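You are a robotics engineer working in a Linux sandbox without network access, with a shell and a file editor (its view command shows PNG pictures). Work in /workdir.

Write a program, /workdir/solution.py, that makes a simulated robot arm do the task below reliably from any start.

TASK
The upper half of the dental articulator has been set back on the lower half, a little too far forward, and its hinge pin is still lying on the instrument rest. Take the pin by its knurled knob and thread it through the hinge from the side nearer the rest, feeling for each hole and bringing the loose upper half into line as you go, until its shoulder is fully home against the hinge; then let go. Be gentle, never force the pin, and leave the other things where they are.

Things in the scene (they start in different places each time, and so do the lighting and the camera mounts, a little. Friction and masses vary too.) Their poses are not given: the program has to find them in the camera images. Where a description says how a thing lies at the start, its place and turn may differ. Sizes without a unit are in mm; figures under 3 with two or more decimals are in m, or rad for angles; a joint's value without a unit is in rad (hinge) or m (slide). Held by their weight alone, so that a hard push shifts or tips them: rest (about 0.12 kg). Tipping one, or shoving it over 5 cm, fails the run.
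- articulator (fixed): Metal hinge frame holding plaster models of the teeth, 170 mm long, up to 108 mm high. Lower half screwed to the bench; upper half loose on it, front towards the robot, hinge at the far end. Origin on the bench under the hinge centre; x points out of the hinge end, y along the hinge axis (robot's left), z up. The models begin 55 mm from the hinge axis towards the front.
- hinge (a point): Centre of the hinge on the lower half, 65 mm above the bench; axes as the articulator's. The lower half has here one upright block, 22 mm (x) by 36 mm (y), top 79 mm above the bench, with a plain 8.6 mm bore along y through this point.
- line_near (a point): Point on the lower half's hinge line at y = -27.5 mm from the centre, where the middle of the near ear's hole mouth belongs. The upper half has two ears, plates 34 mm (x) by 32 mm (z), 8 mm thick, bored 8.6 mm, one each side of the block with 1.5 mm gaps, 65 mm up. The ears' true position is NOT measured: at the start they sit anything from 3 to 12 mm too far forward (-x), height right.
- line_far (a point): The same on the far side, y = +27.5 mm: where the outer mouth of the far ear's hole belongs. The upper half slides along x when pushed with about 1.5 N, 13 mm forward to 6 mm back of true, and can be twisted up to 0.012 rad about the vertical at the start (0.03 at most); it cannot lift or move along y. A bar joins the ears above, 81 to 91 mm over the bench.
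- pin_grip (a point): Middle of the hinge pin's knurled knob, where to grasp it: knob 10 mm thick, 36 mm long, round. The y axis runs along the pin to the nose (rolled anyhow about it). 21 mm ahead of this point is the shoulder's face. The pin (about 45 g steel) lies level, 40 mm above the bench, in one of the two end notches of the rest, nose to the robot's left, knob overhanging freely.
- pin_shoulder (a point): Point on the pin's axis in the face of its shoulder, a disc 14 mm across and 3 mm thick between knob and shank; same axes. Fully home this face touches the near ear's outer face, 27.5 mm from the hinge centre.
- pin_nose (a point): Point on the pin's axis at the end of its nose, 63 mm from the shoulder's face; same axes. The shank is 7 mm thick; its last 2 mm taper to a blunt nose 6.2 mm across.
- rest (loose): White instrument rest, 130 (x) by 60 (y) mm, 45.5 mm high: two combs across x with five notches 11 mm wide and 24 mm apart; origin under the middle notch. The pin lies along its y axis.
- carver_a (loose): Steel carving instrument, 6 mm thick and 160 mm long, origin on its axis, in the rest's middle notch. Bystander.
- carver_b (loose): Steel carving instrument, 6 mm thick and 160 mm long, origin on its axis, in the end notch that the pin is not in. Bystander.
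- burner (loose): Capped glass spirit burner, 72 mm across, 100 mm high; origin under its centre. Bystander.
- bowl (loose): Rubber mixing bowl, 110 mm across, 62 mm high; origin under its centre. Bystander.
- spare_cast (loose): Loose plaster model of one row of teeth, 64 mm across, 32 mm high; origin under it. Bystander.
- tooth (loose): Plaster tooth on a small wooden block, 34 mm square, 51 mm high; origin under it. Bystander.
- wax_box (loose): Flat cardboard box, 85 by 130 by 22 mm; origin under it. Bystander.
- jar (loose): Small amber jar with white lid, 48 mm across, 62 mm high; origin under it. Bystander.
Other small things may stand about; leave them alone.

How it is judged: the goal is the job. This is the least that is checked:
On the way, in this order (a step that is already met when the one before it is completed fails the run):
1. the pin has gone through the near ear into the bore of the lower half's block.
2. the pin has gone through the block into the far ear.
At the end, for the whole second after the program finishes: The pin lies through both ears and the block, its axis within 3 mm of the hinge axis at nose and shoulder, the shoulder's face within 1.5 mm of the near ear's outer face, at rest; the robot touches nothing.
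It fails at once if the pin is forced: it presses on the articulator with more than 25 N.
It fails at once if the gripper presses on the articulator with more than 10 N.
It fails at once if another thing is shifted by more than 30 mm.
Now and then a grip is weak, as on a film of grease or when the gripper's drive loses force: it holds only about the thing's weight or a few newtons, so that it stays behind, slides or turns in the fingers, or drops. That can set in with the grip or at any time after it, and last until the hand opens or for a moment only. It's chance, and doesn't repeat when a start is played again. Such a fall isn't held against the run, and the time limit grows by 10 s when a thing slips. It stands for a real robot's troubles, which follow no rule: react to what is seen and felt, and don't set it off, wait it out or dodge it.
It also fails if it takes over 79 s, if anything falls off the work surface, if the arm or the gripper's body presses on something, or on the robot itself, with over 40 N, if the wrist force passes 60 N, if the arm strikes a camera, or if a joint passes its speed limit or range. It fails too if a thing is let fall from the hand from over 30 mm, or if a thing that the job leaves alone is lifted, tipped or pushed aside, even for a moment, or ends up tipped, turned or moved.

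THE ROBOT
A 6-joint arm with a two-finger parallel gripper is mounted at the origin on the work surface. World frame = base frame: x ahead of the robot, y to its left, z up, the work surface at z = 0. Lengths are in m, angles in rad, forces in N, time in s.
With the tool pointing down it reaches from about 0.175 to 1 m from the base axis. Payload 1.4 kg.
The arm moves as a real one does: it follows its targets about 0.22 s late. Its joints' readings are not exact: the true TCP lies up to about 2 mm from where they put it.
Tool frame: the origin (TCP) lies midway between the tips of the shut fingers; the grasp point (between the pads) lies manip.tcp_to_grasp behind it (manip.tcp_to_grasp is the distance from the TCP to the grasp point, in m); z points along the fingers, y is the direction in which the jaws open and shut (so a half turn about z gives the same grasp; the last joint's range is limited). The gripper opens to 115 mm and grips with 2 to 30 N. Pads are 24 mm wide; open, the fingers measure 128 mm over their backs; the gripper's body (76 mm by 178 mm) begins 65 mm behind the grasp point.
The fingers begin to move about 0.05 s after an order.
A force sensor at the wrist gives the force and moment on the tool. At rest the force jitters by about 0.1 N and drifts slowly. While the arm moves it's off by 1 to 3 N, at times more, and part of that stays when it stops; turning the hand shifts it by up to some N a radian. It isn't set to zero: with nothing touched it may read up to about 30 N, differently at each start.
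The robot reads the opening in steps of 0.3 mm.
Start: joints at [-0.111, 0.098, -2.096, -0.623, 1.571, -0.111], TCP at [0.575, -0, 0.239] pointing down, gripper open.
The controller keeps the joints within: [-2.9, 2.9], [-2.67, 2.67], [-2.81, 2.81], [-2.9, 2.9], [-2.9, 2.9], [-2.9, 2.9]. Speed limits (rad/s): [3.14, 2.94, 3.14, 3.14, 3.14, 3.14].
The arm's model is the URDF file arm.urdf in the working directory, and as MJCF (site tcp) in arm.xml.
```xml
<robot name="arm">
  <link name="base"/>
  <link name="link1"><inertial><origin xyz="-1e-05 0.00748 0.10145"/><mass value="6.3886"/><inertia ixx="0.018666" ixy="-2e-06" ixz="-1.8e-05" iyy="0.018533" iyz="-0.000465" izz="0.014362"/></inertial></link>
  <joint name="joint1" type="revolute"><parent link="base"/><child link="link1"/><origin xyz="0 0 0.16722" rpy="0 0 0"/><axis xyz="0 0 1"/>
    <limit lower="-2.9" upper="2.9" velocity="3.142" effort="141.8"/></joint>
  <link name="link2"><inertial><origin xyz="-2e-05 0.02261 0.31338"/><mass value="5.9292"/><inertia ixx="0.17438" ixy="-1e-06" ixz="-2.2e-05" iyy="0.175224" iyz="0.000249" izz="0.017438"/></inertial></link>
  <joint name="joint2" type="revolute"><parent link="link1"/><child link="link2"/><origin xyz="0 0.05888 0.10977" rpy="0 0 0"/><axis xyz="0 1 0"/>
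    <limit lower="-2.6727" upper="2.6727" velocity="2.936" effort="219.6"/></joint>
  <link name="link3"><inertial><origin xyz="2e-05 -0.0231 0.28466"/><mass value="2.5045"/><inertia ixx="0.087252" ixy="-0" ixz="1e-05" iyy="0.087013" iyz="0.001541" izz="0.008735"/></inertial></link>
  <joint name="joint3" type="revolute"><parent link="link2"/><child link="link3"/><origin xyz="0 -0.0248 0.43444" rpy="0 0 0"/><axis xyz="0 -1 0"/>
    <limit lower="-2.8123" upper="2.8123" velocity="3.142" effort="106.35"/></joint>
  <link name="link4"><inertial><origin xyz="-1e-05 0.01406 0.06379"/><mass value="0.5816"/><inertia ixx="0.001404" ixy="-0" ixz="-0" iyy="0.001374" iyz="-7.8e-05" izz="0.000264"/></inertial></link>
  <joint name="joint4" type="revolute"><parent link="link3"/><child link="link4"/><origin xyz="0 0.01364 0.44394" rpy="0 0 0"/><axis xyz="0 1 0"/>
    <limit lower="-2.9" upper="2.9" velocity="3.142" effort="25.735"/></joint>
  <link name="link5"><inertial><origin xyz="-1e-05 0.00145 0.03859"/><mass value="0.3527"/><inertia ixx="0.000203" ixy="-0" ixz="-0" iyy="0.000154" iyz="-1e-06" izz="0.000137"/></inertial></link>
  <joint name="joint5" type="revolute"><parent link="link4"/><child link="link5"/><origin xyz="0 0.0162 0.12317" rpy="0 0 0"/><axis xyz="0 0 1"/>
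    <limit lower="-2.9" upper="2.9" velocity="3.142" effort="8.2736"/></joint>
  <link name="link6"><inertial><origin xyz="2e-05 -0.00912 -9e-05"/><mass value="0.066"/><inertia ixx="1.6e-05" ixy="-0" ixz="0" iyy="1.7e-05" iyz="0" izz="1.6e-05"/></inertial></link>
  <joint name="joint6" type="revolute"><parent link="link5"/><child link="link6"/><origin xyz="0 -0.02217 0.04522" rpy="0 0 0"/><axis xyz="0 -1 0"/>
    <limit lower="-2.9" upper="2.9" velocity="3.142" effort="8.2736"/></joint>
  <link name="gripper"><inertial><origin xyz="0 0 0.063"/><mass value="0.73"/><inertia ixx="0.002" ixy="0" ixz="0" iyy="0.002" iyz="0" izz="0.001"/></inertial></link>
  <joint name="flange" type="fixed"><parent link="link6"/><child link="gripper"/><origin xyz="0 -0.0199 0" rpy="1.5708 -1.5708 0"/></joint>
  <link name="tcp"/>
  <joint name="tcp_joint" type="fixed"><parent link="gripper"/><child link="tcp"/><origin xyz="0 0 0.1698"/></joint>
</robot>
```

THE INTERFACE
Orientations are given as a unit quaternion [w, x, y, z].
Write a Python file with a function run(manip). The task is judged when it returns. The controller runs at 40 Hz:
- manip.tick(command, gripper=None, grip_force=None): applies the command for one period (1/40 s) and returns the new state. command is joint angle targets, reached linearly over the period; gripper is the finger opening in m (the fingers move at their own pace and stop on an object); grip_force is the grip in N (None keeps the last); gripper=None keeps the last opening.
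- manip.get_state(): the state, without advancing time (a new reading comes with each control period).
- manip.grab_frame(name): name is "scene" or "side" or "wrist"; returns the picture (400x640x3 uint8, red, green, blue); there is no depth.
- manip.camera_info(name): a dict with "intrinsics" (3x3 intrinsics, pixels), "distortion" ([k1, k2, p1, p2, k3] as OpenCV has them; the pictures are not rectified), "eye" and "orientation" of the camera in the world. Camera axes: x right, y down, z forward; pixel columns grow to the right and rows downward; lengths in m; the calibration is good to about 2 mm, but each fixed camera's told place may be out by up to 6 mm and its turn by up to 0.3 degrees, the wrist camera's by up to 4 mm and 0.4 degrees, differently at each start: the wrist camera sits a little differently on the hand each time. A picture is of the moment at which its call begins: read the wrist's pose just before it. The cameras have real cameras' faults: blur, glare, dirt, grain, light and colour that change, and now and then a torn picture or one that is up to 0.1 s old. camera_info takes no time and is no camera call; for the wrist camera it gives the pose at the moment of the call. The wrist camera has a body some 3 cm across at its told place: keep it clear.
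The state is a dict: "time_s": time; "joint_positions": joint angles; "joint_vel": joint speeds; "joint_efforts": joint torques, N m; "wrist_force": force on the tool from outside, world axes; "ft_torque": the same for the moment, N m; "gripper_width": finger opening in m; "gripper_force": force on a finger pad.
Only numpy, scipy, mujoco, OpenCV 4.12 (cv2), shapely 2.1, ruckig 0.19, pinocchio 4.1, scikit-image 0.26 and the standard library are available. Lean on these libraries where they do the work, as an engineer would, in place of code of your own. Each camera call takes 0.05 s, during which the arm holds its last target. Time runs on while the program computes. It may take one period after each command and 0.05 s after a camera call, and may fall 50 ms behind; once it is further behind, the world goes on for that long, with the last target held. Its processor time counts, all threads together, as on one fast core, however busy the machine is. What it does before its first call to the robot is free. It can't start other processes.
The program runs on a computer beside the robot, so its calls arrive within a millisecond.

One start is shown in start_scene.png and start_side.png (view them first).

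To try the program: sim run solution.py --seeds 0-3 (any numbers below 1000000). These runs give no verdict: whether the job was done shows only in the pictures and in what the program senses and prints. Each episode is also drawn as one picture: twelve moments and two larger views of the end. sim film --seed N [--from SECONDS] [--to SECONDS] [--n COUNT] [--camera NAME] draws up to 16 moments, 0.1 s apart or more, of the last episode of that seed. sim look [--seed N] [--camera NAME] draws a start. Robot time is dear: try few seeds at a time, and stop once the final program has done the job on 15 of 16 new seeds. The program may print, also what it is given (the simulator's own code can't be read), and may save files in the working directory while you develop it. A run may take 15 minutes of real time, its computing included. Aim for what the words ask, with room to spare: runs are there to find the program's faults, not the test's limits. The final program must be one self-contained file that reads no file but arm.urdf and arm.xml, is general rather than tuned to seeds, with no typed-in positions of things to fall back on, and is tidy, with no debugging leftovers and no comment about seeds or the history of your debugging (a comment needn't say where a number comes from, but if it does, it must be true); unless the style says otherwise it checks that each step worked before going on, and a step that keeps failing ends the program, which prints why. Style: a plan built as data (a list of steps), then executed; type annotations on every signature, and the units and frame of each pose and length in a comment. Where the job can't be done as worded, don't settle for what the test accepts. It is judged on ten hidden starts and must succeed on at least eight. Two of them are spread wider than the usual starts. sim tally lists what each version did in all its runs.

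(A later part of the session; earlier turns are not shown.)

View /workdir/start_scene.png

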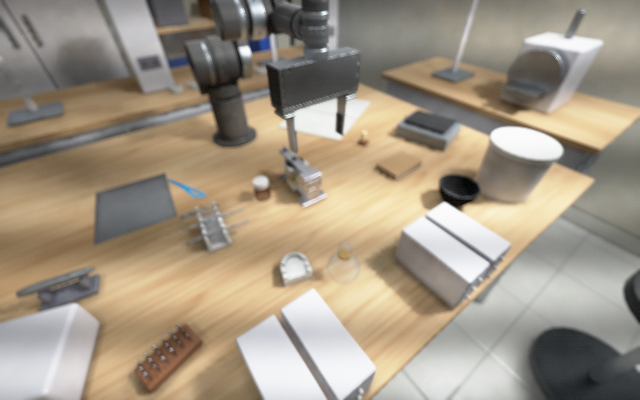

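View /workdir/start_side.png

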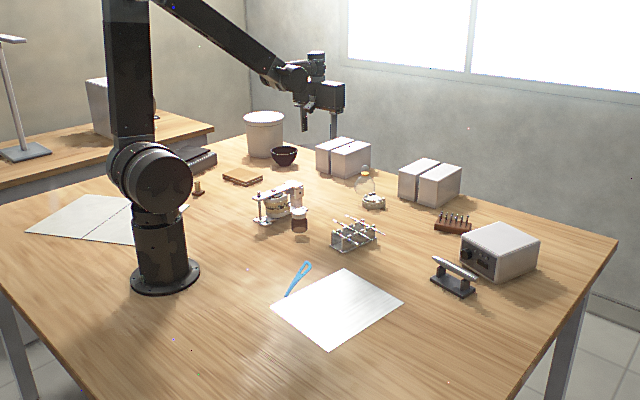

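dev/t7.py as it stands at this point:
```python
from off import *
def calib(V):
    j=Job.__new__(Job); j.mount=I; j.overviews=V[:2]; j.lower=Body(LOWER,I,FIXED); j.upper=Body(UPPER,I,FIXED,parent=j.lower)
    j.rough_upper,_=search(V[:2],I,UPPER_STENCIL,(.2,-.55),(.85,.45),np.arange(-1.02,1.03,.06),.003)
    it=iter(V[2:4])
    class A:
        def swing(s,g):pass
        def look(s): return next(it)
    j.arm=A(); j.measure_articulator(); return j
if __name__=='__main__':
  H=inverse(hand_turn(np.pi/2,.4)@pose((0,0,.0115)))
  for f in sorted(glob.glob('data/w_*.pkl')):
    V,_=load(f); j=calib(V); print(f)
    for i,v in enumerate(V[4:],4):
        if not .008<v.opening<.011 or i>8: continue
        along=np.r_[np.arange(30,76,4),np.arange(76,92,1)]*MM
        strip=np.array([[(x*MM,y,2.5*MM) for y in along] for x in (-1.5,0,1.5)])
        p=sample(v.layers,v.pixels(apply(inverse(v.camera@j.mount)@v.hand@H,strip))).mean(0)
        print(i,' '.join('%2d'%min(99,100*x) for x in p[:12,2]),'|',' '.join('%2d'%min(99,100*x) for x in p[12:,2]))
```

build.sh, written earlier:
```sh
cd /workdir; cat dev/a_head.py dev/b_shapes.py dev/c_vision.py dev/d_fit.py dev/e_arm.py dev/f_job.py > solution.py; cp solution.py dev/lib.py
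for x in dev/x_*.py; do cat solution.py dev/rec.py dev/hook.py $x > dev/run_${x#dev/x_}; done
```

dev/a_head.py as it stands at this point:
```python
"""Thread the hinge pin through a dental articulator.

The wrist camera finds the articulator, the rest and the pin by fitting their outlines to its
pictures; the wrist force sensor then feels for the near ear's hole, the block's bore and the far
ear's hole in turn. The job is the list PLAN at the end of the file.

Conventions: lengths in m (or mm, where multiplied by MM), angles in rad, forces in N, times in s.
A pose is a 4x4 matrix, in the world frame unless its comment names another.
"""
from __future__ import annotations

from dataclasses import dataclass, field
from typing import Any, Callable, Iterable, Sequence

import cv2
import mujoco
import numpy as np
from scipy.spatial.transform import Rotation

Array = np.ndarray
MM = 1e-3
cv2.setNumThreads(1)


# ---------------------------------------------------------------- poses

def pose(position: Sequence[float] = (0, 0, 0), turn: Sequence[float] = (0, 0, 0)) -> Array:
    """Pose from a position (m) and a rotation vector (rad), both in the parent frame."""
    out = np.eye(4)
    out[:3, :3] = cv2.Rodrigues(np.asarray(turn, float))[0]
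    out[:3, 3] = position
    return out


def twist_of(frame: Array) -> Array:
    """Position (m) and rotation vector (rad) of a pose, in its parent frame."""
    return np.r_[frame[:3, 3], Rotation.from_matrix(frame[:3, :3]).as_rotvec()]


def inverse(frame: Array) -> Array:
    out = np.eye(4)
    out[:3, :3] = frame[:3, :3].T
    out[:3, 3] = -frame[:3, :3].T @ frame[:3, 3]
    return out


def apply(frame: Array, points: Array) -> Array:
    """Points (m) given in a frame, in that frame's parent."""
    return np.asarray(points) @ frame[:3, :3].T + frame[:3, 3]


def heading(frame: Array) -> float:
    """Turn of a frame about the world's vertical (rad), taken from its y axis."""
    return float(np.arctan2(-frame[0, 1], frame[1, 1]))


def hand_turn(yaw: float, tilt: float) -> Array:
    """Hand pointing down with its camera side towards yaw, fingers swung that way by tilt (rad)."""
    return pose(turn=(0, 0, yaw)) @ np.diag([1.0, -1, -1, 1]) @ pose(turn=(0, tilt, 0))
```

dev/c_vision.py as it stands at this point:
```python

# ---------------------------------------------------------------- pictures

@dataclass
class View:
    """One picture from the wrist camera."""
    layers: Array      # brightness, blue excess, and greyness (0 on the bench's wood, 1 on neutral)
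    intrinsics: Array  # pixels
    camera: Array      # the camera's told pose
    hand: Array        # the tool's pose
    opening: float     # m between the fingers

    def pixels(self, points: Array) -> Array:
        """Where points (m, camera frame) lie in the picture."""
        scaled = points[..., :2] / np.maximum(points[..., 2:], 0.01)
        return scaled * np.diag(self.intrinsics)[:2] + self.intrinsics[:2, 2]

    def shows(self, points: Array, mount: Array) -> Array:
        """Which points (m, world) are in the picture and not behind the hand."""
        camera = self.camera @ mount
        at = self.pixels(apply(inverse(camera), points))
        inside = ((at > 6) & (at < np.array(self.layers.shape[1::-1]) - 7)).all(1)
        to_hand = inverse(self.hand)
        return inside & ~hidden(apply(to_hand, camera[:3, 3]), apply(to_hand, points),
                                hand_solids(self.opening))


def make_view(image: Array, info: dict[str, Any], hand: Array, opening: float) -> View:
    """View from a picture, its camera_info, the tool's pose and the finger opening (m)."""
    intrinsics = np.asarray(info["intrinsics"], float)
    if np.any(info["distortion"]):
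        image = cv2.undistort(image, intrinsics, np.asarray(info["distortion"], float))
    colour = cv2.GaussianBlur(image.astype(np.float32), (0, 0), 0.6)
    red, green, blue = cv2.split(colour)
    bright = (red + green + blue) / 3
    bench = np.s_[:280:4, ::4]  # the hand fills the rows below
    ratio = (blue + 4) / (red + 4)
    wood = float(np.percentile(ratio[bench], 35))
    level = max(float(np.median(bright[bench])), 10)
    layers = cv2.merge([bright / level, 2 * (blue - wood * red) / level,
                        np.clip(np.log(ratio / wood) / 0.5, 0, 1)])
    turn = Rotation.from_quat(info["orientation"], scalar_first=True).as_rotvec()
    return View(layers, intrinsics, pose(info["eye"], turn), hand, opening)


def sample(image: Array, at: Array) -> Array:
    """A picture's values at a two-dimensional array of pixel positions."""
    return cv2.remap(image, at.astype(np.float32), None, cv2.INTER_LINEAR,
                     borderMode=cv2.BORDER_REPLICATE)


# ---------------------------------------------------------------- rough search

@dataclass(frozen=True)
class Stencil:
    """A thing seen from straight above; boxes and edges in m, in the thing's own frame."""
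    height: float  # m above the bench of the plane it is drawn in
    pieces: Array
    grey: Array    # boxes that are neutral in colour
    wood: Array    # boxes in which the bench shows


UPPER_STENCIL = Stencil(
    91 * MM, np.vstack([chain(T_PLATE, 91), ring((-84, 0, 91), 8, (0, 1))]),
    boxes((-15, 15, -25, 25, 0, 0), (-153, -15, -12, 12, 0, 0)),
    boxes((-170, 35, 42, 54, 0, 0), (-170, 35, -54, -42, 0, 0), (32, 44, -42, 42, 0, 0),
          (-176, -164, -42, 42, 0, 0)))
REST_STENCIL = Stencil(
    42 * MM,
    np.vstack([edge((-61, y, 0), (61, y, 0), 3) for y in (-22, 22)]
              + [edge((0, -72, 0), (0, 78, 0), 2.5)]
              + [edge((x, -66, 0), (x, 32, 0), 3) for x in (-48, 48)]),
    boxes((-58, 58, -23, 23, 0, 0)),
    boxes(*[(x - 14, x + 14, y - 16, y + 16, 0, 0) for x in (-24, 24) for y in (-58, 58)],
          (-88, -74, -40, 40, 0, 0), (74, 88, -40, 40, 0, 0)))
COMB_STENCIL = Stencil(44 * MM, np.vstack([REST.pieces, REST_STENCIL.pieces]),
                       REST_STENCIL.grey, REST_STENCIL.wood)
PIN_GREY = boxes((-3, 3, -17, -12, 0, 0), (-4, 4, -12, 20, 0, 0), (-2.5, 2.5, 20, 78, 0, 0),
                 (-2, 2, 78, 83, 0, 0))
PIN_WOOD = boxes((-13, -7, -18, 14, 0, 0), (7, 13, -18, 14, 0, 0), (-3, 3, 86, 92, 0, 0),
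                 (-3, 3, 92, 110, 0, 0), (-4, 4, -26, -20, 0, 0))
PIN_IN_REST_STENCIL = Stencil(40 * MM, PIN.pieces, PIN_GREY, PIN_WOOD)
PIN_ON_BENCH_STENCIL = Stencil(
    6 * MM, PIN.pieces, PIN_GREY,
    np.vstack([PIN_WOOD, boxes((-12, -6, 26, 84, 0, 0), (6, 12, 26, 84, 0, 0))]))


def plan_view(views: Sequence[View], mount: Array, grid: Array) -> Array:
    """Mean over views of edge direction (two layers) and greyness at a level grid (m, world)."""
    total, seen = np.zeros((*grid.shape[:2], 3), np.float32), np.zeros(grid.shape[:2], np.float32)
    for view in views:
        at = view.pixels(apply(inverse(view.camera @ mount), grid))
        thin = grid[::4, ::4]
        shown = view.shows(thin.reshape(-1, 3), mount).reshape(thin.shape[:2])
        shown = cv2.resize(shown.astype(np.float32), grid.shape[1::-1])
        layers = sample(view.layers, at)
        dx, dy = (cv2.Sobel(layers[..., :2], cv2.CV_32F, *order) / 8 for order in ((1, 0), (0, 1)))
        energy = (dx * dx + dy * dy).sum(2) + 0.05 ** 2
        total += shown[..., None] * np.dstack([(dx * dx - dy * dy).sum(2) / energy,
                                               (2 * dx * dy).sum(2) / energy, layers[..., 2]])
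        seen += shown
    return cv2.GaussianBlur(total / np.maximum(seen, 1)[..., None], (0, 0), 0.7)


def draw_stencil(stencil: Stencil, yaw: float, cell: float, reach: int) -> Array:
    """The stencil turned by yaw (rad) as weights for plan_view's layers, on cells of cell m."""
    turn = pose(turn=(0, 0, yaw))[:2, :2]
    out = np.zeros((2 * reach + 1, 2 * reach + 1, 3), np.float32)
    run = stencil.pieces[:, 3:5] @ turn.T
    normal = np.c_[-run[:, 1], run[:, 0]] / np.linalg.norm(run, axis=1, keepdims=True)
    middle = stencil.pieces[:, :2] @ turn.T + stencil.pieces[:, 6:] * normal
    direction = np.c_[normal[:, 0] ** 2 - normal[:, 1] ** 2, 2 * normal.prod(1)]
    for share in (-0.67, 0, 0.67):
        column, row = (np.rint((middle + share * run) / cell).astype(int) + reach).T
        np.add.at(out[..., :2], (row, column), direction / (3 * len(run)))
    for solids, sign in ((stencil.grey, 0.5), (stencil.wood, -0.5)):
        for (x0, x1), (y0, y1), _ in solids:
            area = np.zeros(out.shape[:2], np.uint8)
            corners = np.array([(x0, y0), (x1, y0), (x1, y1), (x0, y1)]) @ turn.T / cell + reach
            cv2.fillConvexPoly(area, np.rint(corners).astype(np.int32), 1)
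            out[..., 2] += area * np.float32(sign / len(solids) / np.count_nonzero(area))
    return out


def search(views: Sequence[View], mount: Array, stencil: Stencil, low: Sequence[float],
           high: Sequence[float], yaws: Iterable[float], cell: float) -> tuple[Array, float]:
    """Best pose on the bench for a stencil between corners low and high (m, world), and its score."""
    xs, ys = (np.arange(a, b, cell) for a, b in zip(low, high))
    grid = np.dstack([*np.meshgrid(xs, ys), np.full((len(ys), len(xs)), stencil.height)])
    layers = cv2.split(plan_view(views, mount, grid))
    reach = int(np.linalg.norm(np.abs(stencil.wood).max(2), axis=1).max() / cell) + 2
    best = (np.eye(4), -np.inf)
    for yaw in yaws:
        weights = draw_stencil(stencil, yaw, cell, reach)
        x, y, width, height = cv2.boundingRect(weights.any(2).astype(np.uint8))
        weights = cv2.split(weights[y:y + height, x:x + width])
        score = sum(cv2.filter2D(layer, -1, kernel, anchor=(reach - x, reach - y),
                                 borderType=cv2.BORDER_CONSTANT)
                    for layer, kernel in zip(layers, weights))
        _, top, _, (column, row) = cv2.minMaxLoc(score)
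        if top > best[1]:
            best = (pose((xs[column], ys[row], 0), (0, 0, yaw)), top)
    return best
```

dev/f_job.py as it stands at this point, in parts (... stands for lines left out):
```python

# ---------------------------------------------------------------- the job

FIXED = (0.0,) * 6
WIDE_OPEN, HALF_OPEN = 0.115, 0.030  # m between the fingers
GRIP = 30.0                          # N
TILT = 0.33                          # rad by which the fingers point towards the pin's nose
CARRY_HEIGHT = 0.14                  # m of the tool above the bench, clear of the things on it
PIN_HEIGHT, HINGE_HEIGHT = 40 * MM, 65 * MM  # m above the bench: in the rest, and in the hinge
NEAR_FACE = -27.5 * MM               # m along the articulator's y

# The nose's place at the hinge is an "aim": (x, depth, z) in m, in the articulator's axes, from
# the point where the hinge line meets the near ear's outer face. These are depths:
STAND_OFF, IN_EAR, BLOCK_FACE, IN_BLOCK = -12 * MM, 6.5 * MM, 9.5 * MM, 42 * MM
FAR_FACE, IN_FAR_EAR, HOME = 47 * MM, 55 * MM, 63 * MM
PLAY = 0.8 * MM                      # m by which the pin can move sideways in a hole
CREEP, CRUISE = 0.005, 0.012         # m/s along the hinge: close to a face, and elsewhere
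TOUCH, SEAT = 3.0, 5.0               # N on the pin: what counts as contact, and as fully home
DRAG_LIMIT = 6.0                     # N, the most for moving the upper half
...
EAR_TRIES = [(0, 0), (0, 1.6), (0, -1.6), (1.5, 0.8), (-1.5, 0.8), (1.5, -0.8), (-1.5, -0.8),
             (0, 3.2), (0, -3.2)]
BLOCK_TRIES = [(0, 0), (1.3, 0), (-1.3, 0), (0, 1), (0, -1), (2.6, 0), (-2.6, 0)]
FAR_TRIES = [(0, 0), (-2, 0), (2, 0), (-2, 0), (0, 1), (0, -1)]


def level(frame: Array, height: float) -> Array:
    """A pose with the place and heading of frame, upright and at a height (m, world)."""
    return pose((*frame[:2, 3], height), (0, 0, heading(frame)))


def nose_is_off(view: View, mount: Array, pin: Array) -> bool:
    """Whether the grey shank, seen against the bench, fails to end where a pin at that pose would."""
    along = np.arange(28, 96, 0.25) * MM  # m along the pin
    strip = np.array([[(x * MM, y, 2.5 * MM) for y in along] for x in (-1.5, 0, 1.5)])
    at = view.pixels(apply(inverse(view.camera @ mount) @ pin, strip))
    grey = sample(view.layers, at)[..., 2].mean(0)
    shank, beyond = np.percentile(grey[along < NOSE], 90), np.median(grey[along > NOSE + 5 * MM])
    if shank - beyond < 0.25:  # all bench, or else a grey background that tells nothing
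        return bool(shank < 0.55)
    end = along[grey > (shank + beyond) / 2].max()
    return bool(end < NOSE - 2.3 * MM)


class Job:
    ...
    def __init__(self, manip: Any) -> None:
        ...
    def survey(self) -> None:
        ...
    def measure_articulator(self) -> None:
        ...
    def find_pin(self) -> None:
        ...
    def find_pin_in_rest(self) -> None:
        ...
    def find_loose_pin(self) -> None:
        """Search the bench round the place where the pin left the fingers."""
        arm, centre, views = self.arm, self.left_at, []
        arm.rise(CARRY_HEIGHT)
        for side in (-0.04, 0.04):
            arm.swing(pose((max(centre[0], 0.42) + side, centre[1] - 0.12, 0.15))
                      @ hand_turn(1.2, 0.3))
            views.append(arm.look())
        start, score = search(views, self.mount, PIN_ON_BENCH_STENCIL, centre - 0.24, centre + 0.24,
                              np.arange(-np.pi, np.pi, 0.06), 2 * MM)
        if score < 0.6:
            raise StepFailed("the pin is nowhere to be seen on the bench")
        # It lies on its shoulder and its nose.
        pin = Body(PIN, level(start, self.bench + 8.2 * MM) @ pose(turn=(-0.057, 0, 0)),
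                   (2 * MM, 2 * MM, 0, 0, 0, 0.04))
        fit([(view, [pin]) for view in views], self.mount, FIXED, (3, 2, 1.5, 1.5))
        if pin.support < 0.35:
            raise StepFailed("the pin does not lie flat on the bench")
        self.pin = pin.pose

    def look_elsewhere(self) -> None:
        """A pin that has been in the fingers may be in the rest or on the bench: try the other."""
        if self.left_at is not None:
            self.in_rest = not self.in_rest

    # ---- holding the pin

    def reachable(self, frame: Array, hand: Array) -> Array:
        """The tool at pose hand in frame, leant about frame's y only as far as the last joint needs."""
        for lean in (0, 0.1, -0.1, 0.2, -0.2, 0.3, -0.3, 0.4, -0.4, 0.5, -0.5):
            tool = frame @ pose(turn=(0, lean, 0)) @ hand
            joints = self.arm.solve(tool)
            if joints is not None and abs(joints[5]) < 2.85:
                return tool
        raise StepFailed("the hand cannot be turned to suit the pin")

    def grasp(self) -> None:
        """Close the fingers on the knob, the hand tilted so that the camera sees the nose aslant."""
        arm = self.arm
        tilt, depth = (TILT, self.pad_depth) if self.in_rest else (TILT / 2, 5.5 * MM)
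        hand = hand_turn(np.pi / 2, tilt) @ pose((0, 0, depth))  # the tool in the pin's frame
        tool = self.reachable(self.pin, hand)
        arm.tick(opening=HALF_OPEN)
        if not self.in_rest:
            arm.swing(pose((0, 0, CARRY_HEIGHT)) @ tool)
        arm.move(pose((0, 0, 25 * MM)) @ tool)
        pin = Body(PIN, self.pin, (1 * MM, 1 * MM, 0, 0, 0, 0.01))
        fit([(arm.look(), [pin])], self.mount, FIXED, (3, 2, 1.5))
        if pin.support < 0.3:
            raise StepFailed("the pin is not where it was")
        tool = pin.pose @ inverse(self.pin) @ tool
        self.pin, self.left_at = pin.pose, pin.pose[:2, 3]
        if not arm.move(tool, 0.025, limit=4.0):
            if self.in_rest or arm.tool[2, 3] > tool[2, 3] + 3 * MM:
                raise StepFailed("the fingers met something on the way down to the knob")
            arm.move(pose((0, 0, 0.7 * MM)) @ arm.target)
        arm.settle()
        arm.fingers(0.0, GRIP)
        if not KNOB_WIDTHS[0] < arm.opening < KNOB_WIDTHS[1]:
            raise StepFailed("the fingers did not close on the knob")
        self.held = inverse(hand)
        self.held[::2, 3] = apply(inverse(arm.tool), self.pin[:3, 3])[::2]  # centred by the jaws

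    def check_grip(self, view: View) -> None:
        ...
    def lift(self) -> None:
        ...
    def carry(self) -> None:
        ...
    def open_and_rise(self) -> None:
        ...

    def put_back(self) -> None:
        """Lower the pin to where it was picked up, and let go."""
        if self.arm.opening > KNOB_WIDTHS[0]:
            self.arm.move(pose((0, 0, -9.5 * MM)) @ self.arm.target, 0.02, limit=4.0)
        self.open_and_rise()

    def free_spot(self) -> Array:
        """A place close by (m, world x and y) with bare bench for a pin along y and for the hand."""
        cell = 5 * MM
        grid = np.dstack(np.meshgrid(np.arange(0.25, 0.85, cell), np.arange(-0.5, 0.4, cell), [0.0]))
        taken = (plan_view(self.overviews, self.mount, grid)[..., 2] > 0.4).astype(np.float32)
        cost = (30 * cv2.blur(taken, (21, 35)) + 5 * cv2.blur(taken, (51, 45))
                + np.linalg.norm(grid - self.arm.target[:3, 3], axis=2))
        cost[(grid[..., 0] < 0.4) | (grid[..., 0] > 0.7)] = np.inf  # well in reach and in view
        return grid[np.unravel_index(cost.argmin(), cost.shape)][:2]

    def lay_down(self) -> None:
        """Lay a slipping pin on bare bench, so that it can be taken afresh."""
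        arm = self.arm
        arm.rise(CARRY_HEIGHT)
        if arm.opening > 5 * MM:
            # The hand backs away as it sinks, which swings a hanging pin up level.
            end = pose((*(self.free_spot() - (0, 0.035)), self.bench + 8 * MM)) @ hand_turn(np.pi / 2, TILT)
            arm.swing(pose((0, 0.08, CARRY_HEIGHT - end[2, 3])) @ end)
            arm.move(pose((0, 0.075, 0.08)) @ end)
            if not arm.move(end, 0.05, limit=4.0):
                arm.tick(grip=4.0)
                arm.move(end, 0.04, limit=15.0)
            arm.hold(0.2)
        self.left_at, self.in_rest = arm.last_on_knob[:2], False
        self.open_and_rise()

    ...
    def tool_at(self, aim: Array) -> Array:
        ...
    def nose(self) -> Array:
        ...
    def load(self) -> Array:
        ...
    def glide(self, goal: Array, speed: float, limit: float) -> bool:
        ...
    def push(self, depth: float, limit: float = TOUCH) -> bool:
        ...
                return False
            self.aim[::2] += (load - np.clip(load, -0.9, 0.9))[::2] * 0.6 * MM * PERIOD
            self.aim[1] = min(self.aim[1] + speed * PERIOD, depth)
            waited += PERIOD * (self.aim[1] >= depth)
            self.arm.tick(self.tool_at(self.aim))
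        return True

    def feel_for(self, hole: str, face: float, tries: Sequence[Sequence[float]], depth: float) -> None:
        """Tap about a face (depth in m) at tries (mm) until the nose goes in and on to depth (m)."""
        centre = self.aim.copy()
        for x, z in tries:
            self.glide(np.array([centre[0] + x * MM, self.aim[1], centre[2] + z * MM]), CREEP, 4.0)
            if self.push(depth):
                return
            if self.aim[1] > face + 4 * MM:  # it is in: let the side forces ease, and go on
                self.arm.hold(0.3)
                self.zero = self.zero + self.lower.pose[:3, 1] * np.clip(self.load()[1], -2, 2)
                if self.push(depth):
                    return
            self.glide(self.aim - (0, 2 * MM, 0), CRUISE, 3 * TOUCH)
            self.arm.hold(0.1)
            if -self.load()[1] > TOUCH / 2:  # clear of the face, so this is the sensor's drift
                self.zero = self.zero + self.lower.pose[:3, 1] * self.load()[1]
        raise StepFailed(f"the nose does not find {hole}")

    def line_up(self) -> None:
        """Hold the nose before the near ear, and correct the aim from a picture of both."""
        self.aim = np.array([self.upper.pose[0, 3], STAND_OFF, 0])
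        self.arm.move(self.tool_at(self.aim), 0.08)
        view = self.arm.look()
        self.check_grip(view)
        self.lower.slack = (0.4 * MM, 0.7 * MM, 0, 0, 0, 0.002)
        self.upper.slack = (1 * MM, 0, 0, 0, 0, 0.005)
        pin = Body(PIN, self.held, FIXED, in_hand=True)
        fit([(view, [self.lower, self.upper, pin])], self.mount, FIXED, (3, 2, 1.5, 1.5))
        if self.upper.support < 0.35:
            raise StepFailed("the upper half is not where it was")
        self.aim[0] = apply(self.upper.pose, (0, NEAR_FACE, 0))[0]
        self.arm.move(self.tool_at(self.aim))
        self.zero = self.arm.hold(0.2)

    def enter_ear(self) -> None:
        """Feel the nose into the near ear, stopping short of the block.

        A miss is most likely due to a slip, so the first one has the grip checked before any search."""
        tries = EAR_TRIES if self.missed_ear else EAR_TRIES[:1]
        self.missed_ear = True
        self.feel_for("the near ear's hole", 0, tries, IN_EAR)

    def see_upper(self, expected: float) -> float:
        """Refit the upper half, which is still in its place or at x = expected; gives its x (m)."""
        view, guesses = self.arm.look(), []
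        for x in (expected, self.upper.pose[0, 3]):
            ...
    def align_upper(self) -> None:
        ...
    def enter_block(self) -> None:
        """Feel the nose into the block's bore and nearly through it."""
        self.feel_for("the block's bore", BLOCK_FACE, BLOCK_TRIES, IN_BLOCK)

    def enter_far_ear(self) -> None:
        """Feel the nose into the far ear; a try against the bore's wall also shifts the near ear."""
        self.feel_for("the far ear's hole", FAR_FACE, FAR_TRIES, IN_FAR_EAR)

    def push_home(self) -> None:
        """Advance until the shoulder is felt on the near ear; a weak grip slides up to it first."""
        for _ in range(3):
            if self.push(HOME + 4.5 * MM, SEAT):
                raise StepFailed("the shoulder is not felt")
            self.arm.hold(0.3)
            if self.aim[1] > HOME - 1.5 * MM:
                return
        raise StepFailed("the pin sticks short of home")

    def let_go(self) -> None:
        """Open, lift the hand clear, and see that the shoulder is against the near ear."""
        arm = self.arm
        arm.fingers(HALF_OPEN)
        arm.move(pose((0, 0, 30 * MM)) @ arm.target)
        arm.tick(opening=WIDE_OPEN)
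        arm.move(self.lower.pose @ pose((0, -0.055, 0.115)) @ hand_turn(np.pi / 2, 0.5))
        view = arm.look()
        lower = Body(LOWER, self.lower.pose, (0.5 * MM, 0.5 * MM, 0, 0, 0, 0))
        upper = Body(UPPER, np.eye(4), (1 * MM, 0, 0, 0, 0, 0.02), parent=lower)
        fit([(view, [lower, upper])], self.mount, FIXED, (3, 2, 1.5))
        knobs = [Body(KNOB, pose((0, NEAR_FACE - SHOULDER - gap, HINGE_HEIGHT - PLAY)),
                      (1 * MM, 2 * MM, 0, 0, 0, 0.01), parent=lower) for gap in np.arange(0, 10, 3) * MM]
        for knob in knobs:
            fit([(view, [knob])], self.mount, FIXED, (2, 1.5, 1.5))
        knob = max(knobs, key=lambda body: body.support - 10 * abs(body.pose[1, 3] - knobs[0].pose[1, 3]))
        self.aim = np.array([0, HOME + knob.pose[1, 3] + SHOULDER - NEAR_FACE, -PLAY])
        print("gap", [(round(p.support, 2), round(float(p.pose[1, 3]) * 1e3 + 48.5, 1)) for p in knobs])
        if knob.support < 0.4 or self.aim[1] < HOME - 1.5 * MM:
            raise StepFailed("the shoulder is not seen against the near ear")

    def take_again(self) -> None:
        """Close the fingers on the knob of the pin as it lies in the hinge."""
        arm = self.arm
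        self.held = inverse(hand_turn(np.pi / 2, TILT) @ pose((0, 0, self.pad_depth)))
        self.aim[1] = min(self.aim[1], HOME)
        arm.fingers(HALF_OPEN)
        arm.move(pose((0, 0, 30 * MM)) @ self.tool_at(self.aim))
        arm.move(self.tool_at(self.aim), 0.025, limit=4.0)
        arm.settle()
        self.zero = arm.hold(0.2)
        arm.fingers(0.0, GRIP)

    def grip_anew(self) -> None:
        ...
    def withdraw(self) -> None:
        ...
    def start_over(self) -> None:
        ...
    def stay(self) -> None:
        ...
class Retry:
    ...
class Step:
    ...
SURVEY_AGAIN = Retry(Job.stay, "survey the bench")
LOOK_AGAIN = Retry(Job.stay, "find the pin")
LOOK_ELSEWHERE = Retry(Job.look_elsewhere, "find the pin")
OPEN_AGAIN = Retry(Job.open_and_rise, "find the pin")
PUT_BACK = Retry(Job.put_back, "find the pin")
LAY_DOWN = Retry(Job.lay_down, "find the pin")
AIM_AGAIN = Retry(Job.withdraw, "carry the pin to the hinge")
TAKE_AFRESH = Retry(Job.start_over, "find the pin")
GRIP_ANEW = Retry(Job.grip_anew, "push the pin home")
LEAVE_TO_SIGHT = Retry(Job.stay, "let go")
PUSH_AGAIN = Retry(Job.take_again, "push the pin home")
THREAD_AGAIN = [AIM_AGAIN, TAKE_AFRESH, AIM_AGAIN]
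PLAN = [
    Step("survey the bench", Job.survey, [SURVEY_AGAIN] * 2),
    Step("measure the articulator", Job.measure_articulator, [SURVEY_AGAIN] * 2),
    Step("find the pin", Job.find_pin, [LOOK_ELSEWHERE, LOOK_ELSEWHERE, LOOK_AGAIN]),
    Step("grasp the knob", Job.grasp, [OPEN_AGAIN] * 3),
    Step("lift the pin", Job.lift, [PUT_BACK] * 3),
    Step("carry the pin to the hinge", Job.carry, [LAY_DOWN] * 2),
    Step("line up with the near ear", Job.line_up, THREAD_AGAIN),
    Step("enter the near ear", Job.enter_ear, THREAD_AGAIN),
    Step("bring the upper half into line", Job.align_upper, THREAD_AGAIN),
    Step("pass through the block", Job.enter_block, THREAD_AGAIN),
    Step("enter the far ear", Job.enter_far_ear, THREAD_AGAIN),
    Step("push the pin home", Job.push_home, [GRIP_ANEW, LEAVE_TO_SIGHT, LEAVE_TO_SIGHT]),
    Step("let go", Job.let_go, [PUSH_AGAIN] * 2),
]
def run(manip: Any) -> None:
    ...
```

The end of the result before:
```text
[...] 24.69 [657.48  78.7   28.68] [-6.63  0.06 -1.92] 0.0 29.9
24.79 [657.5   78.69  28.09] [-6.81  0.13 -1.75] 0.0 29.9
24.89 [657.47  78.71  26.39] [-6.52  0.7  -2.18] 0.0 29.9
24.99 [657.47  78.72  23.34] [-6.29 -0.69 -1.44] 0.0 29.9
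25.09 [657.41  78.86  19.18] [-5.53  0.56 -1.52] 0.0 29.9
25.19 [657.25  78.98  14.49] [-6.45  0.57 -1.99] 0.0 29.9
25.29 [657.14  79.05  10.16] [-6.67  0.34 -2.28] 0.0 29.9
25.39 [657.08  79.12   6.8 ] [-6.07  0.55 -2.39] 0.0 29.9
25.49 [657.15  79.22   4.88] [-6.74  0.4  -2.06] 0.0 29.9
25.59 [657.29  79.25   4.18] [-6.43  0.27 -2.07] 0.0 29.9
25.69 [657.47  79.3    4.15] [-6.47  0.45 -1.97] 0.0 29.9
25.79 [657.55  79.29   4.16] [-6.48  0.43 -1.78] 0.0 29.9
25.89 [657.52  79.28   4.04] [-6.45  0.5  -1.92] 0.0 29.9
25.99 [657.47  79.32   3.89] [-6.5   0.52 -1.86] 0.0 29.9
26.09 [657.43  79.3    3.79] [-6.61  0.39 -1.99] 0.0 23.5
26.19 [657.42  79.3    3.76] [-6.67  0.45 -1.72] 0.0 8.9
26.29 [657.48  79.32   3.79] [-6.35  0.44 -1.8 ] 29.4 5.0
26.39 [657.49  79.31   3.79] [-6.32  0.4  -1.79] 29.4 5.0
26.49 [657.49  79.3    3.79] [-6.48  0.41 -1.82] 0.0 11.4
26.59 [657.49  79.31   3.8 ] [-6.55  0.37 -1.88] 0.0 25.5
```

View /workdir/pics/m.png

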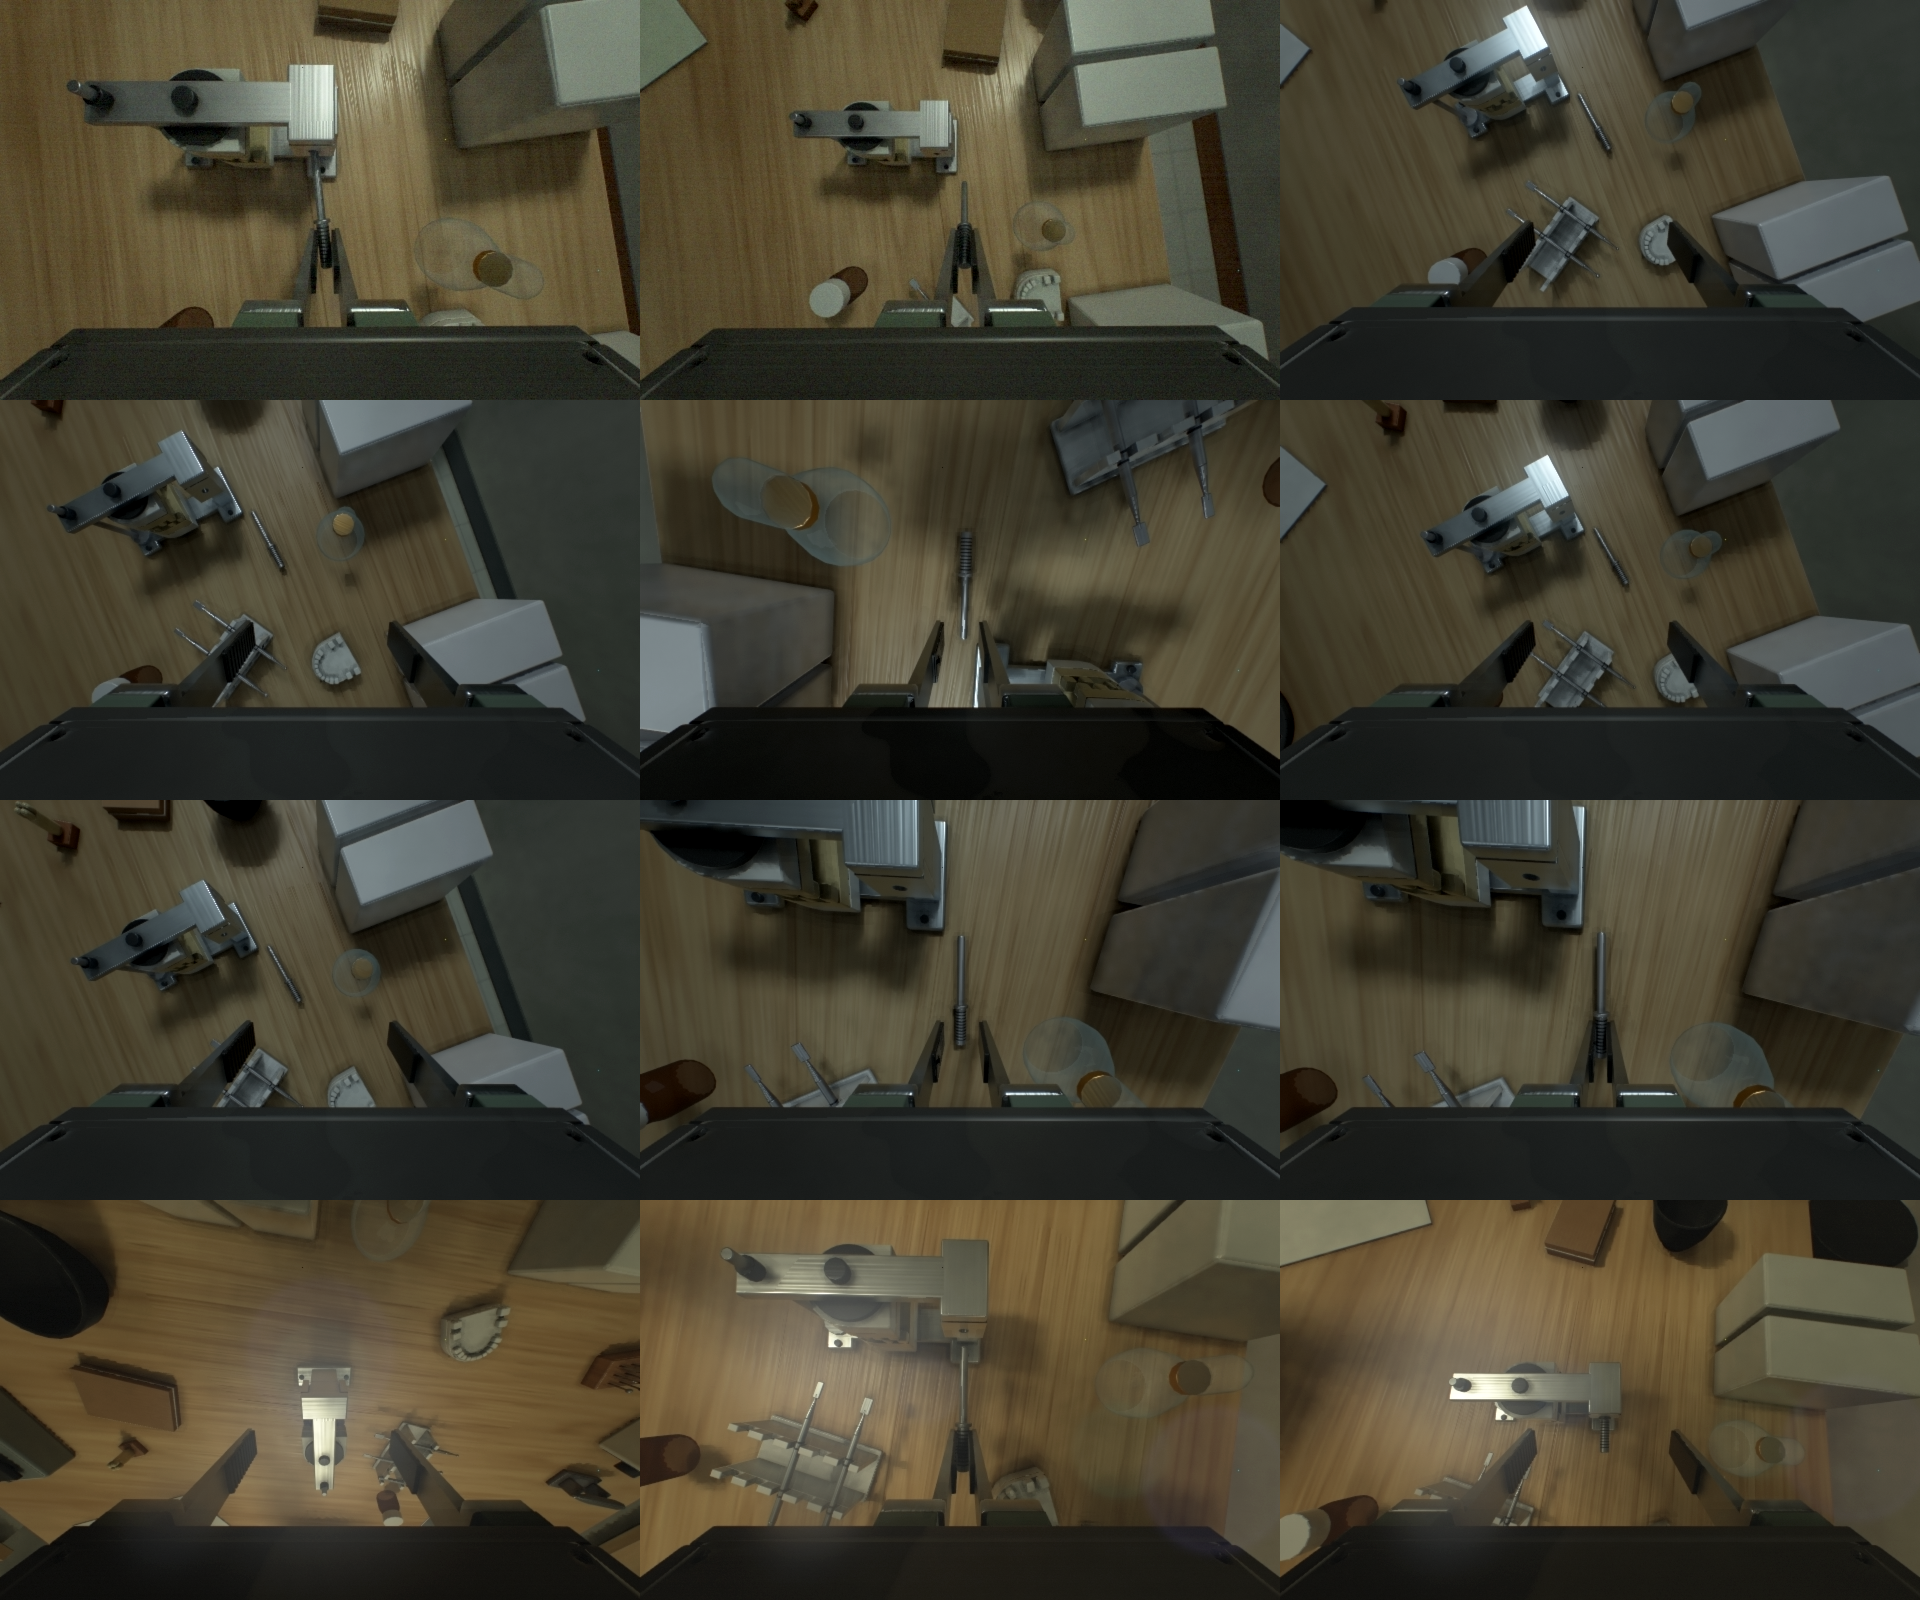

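```bash
cd /workdir; python - <<'E'
def between(s,a,b,new):
    i=s.index(a); k=s.index(b,i); return s[:i]+new+s[k:]
s=open('dev/e_arm.py').read()
s=between(s,'    def move(','    def rise','''    def along(self, goal: Array, shares: Array) -> Iterator[Array]:
        """Tool poses at shares of the straight way from the present target to a goal pose."""
        start = self.target
        turn = Rotation.from_matrix(goal[:3, :3] @ start[:3, :3].T).as_rotvec()
        for share in shares:
            tool = pose(turn=share * turn) @ start
            tool[:3, 3] = start[:3, 3] + share * (goal[:3, 3] - start[:3, 3])
            yield tool

    def move(self, goal: Array, speed: float = 0.12) -> None:
        """Smooth straight move to a tool pose at a mean speed (m/s)."""
        change = twist_of(inverse(self.target) @ goal)
        duration = max(0.35, np.linalg.norm(change[:3]) / speed, np.linalg.norm(change[3:]) / 0.6)
        for tool in self.along(goal, eased(duration)):
            self.tick(tool)

    def probe(self, goal: Array, speed: float, limit: float) -> bool:
        """Straight move to a tool pose at a steady speed (m/s); stops with False on limit N."""
        zero = self.hold(0.1)
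        count = int(np.linalg.norm(goal[:3, 3] - self.target[:3, 3]) / speed / PERIOD) + 1
        for tool in self.along(goal, np.minimum(np.arange(1, count + 11) / count, 1)):
            self.tick(tool)
            if np.linalg.norm(self.force - zero) > limit:
                self.tick(self.tool)
                return False
        return True

''')
open('dev/e_arm.py','w').write(s)
s=open('dev/a_head.py').read(); s=s.replace("from dataclasses import dataclass, field","from dataclasses import dataclass").replace("Iterable, Sequence","Iterable, Iterator, Sequence"); open('dev/a_head.py','w').write(s)

s=open('dev/c_vision.py').read()
s=s.replace('''

def plan_view''','''

def plan_view''')
open('dev/c_vision.py','w').write(s)

s=open('dev/f_job.py').read()
s=s.replace("arm.move(tool, 0.025, limit=4.0)","arm.probe(tool, 0.02, 4.0)")
s=s.replace("self.arm.move(pose((0, 0, -9.5 * MM)) @ self.arm.target, 0.02, limit=4.0)","self.arm.probe(pose((0, 0, -9.5 * MM)) @ self.arm.target, 0.015, 4.0)")
s=s.replace("arm.move(self.tool_at(self.aim), 0.025, limit=4.0)","arm.settle()\n        arm.probe(self.tool_at(self.aim), 0.02, 4.0)")
s=s.replace('''            if not arm.move(end, 0.05, limit=4.0):
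                arm.tick(grip=4.0)
                arm.move(end, 0.04, limit=15.0)
            arm.hold(0.2)
''','''            arm.settle(2 * MM)
            if not arm.probe(end, 0.033, 4.0):
                arm.fingers(0.0, SLACK_GRIP)
                arm.probe(end, 0.025, 8.0)
''')
s=s.replace("GRIP = 30.0                          # N\n","GRIP, SLACK_GRIP = 30.0, 6.0         # N: to hold the pin fast, and to let it turn in the fingers\n")
s=between(s,'    def free_spot','    def lay_down','''    def free_spot(self) -> Array:
        """A place close by (m, world x and y) with bare bench for a pin along y and for the hand."""
        cell = 4 * MM
        grid = np.dstack(np.meshgrid(np.arange(0.25, 0.85, cell), np.arange(-0.5, 0.4, cell), [0.0]))
        plans = np.array([plan_view([view], self.mount, grid) for view in self.overviews])
        edges = np.linalg.norm(plans[..., :2], axis=3)
        taken = ((edges > 0.55) | (plans[..., 2] > 0.5)).mean(0, dtype=np.float32)
        cost = (30 * cv2.blur(taken, (27, 45)) + 6 * cv2.blur(taken, (61, 55))
                + np.linalg.norm(grid - self.arm.target[:3, 3], axis=2))
        cost[(grid[..., 0] < 0.42) | (grid[..., 0] > 0.65) | (np.abs(grid[..., 1]) > 0.35)] = np.inf
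        self.dbg = taken
        return grid[np.unravel_index(cost.argmin(), cost.shape)][:2]

''')
s=s.replace('''        # It lies on its shoulder and its nose.
        pin = Body(PIN, level(start, self.bench + 8.2 * MM) @ pose(turn=(-0.057, 0, 0)),
                   (2 * MM, 2 * MM, 0, 0, 0, 0.04))
        fit([(view, [pin]) for view in views], self.mount, FIXED, (3, 2, 1.5, 1.5))
''','''        pins = []
        for way in (np.eye(4), pose((0, 66 * MM, 0), (0, 0, np.pi))):  # as found, and end for end
            lying = level(start @ way, self.bench + 8.2 * MM) @ pose(turn=(-0.057, 0, 0))  # nose down
            pins.append(Body(PIN, lying, (2 * MM, 3 * MM, 0, 0, 0, 0.04)))
            fit([(view, pins[-1:]) for view in views], self.mount, FIXED, (4, 3, 2, 1.5, 1.5))
        pin = max(pins, key=lambda body: sum(knob_excess(view, self.mount, body.pose) for view in views))
''')
s=between(s,'def nose_is_off','    shank, beyond','''def greyness(view: View, mount: Array, pin: Array, across: Array, along: Array) -> Array:
    """Greyness seen over a pin's pose at a grid of its x and y (m); one row for each x."""
    grid = np.array([[(x, y, 2.5 * MM) for y in along] for x in across])
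    return sample(view.layers, view.pixels(apply(inverse(view.camera @ mount) @ pin, grid)))[..., 2]


def knob_excess(view: View, mount: Array, pin: Array) -> float:
    """How much wider (m) the grey is at the knob of a pin at that pose than along its shank."""
    across = np.arange(-9, 9.1, 0.5) * MM
    knob, shank = (greyness(view, mount, pin, across, np.arange(*span) * MM).mean(1)
                   for span in ((-14, 21), (45, 80)))
    widths = [(row - row.min()).sum() / (np.ptp(row) + 1e-6) * 0.5 * MM for row in (knob, shank)]
    return float(widths[0] - widths[1])


def nose_is_off(view: View, mount: Array, pin: Array) -> bool:
    """Whether the grey shank, seen against the bench, ends short of where a pin at that pose would."""
    along = np.arange(28, 96, 0.25) * MM  # m along the pin
    grey = greyness(view, mount, pin, np.array([-1.5, 0, 1.5]) * MM, along).mean(0)
''')
s=between(s,'    def reachable','    def grasp','''    def clears_articulator(self, tool: Array) -> bool:
        """Whether the gripper's body and the camera keep off the articulator at a tool pose."""
        rim = [(x, y, -76) for x in (-38, 0, 38) for y in np.linspace(-89, 89, 13)] + [(82, 0, -130)]
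        points = apply(inverse(self.lower.pose @ self.upper.pose) @ tool, np.array(rim) * MM)[:, None]
        low, high = UPPER.solids[..., 0] - 6 * MM, UPPER.solids[..., 1] + 6 * MM
        low[:, 2] = 0
        return not ((points > low) & (points < high)).all(2).any()

    def reachable(self, frame: Array, hand: Array) -> Array:
        """The tool at pose hand in frame, leant about frame's y only as far as it must be."""
        for lean in (0, 0.1, -0.1, 0.2, -0.2, 0.3, -0.3, 0.4, -0.4, 0.5, -0.5):
            tool = frame @ pose(turn=(0, lean, 0)) @ hand
            joints = self.arm.solve(tool)
            if joints is not None and abs(joints[5]) < 2.85 and self.clears_articulator(tool):
                return tool
        raise StepFailed("the hand cannot be brought to the pin")

''')
s=between(s,'    def feel_for','    def line_up','''    def coax(self, depth: float) -> bool:
        """Push on to a depth (m) with a slack grip, which lets a pin that binds turn into line."""
        self.arm.fingers(0.0, SLACK_GRIP)
        arrived = self.push(depth, SEAT)
        self.arm.fingers(0.0, GRIP)
        return arrived

    def feel_for(self, hole: str, face: float, tries: Sequence[Sequence[float]], depth: float) -> None:
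        """Tap about a face (depth in m) at tries (mm) until the nose goes in and on to depth (m)."""
        centre = self.aim.copy()
        for x, z in tries:
            self.glide(np.array([centre[0] + x * MM, self.aim[1], centre[2] + z * MM]), CREEP, 4.0)
            if self.push(depth):
                return
            if abs(self.aim[1] - face - 1.5 * MM) > 3 * MM and self.aim[1] > 0 and self.coax(depth):
                return
            self.glide(self.aim - (0, 2 * MM, 0), CRUISE, 3 * TOUCH)
            self.arm.hold(0.1)
            if -self.load()[1] > TOUCH / 2:  # clear of the face, so this is the sensor's drift
                self.zero = self.zero + self.lower.pose[:3, 1] * self.load()[1]
        raise StepFailed(f"the nose does not find {hole}")

''')
s=s.replace('''        self.feel_for("the near ear's hole", 0, tries, IN_EAR)
''','''        self.feel_for("the near ear's hole", 0, tries, IN_EAR)
        if abs(self.aim[2]) > PLAY:  # the hole's height is known, so the pin is askew in the fingers
            self.held = self.held @ pose(turn=(-self.aim[2] / NOSE, 0, 0))
            self.aim[2] = 0
            self.arm.move(self.tool_at(self.aim))
''')
s=between(s,'    def push_home','    def let_go','''    def push_home(self) -> None:
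        """Advance until the shoulder is felt on the near ear."""
        furthest = HOME + 4.5 * MM  # in a weak grip the pin slides back until its shoulder meets the pads
        if self.push(furthest, SEAT) or (self.aim[1] < HOME - 1 * MM and self.coax(furthest)):
            raise StepFailed("the shoulder is not felt")
        self.arm.hold(0.3)
        if self.aim[1] < HOME - 1.5 * MM:
            raise StepFailed("the pin sticks short of home")

''')
s=s.replace("knob.support < 0.4 or self.aim[1] < HOME - 1.5 * MM","knob.support < 0.4 or self.aim[1] < HOME - 2.8 * MM")
open('dev/f_job.py','w').write(s)
E
bash dev/build.sh
cat > dev/t11.py <<'E'
from t7 import *
out=[]
for f in sorted(glob.glob('data/w*_*.pkl')+glob.glob('data/aim*.pkl')+glob.glob('data/drop*.pkl')):
    V,_=load(f); j=calib(V)
    class A: target=j.lower.pose@pose((.026,-.12,.14))
    j.arm=A(); s=j.free_spot()
    g=np.dstack(np.meshgrid(np.arange(0.25, 0.85, .002), np.arange(-0.5, 0.4, .002), [0.0])); v=V[1]
    o=sample(v.im[:,:,::-1],v.pixels(apply(inverse(v.camera@j.mount),g))); o=np.clip(o*(120/np.median(o)),0,255).astype(np.uint8)
    t=cv2.resize(j.dbg,o.shape[1::-1]); o[...,0]=np.maximum(o[...,0],t*255)
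    px=lambda x,y:(int((x-.25)/.002),int((y+.5)/.002))
    cv2.rectangle(o,px(s[0]-.02,s[1]-.055),px(s[0]+.02,s[1]+.05),(0,0,255),2);cv2.rectangle(o,px(s[0]-.09,s[1]-.09),px(s[0]+.09,s[1]-.01),(0,255,0),1); out.append(o)
    if '54250' in f or '53170' in f and 0:
        for views in (V[8:10],V[11:13]):
            c=np.array([.66,.02])
            st,sc=search(views,j.mount,PIN_ON_BENCH_STENCIL,c-.24,c+.24,np.arange(-np.pi,np.pi,.06),.002); r=[]
            for way in (np.eye(4), pose((0, 66 * MM, 0), (0, 0, np.pi))):
                b=Body(PIN,level(st@way,j.bench+.0082)@pose(turn=(-.057,0,0)),(.002,.003,0,0,0,.04)); fit([(v,[b]) for v in views],j.mount,FIXED,(4,3,2,1.5,1.5))
                print(sc,heading(b.pose),b.support,[round(knob_excess(v,j.mount,b.pose)*1e3,2) for v in views])
sheet(out,6)
E
python dev/t11.py
```

View /workdir/pics/m.png

```text
1.002555251121521 0.14350238303656054 0.6785714285714286 [0.84, 1.13]
1.002555251121521 -3.0838889608467817 0.7142857142857143 [0.49, -0.51]
1.018318772315979 0.19769111190132768 0.7857142857142857 [1.59, 1.47]
1.018318772315979 -3.0488771711862483 0.75 [-0.43, -0.12]
```

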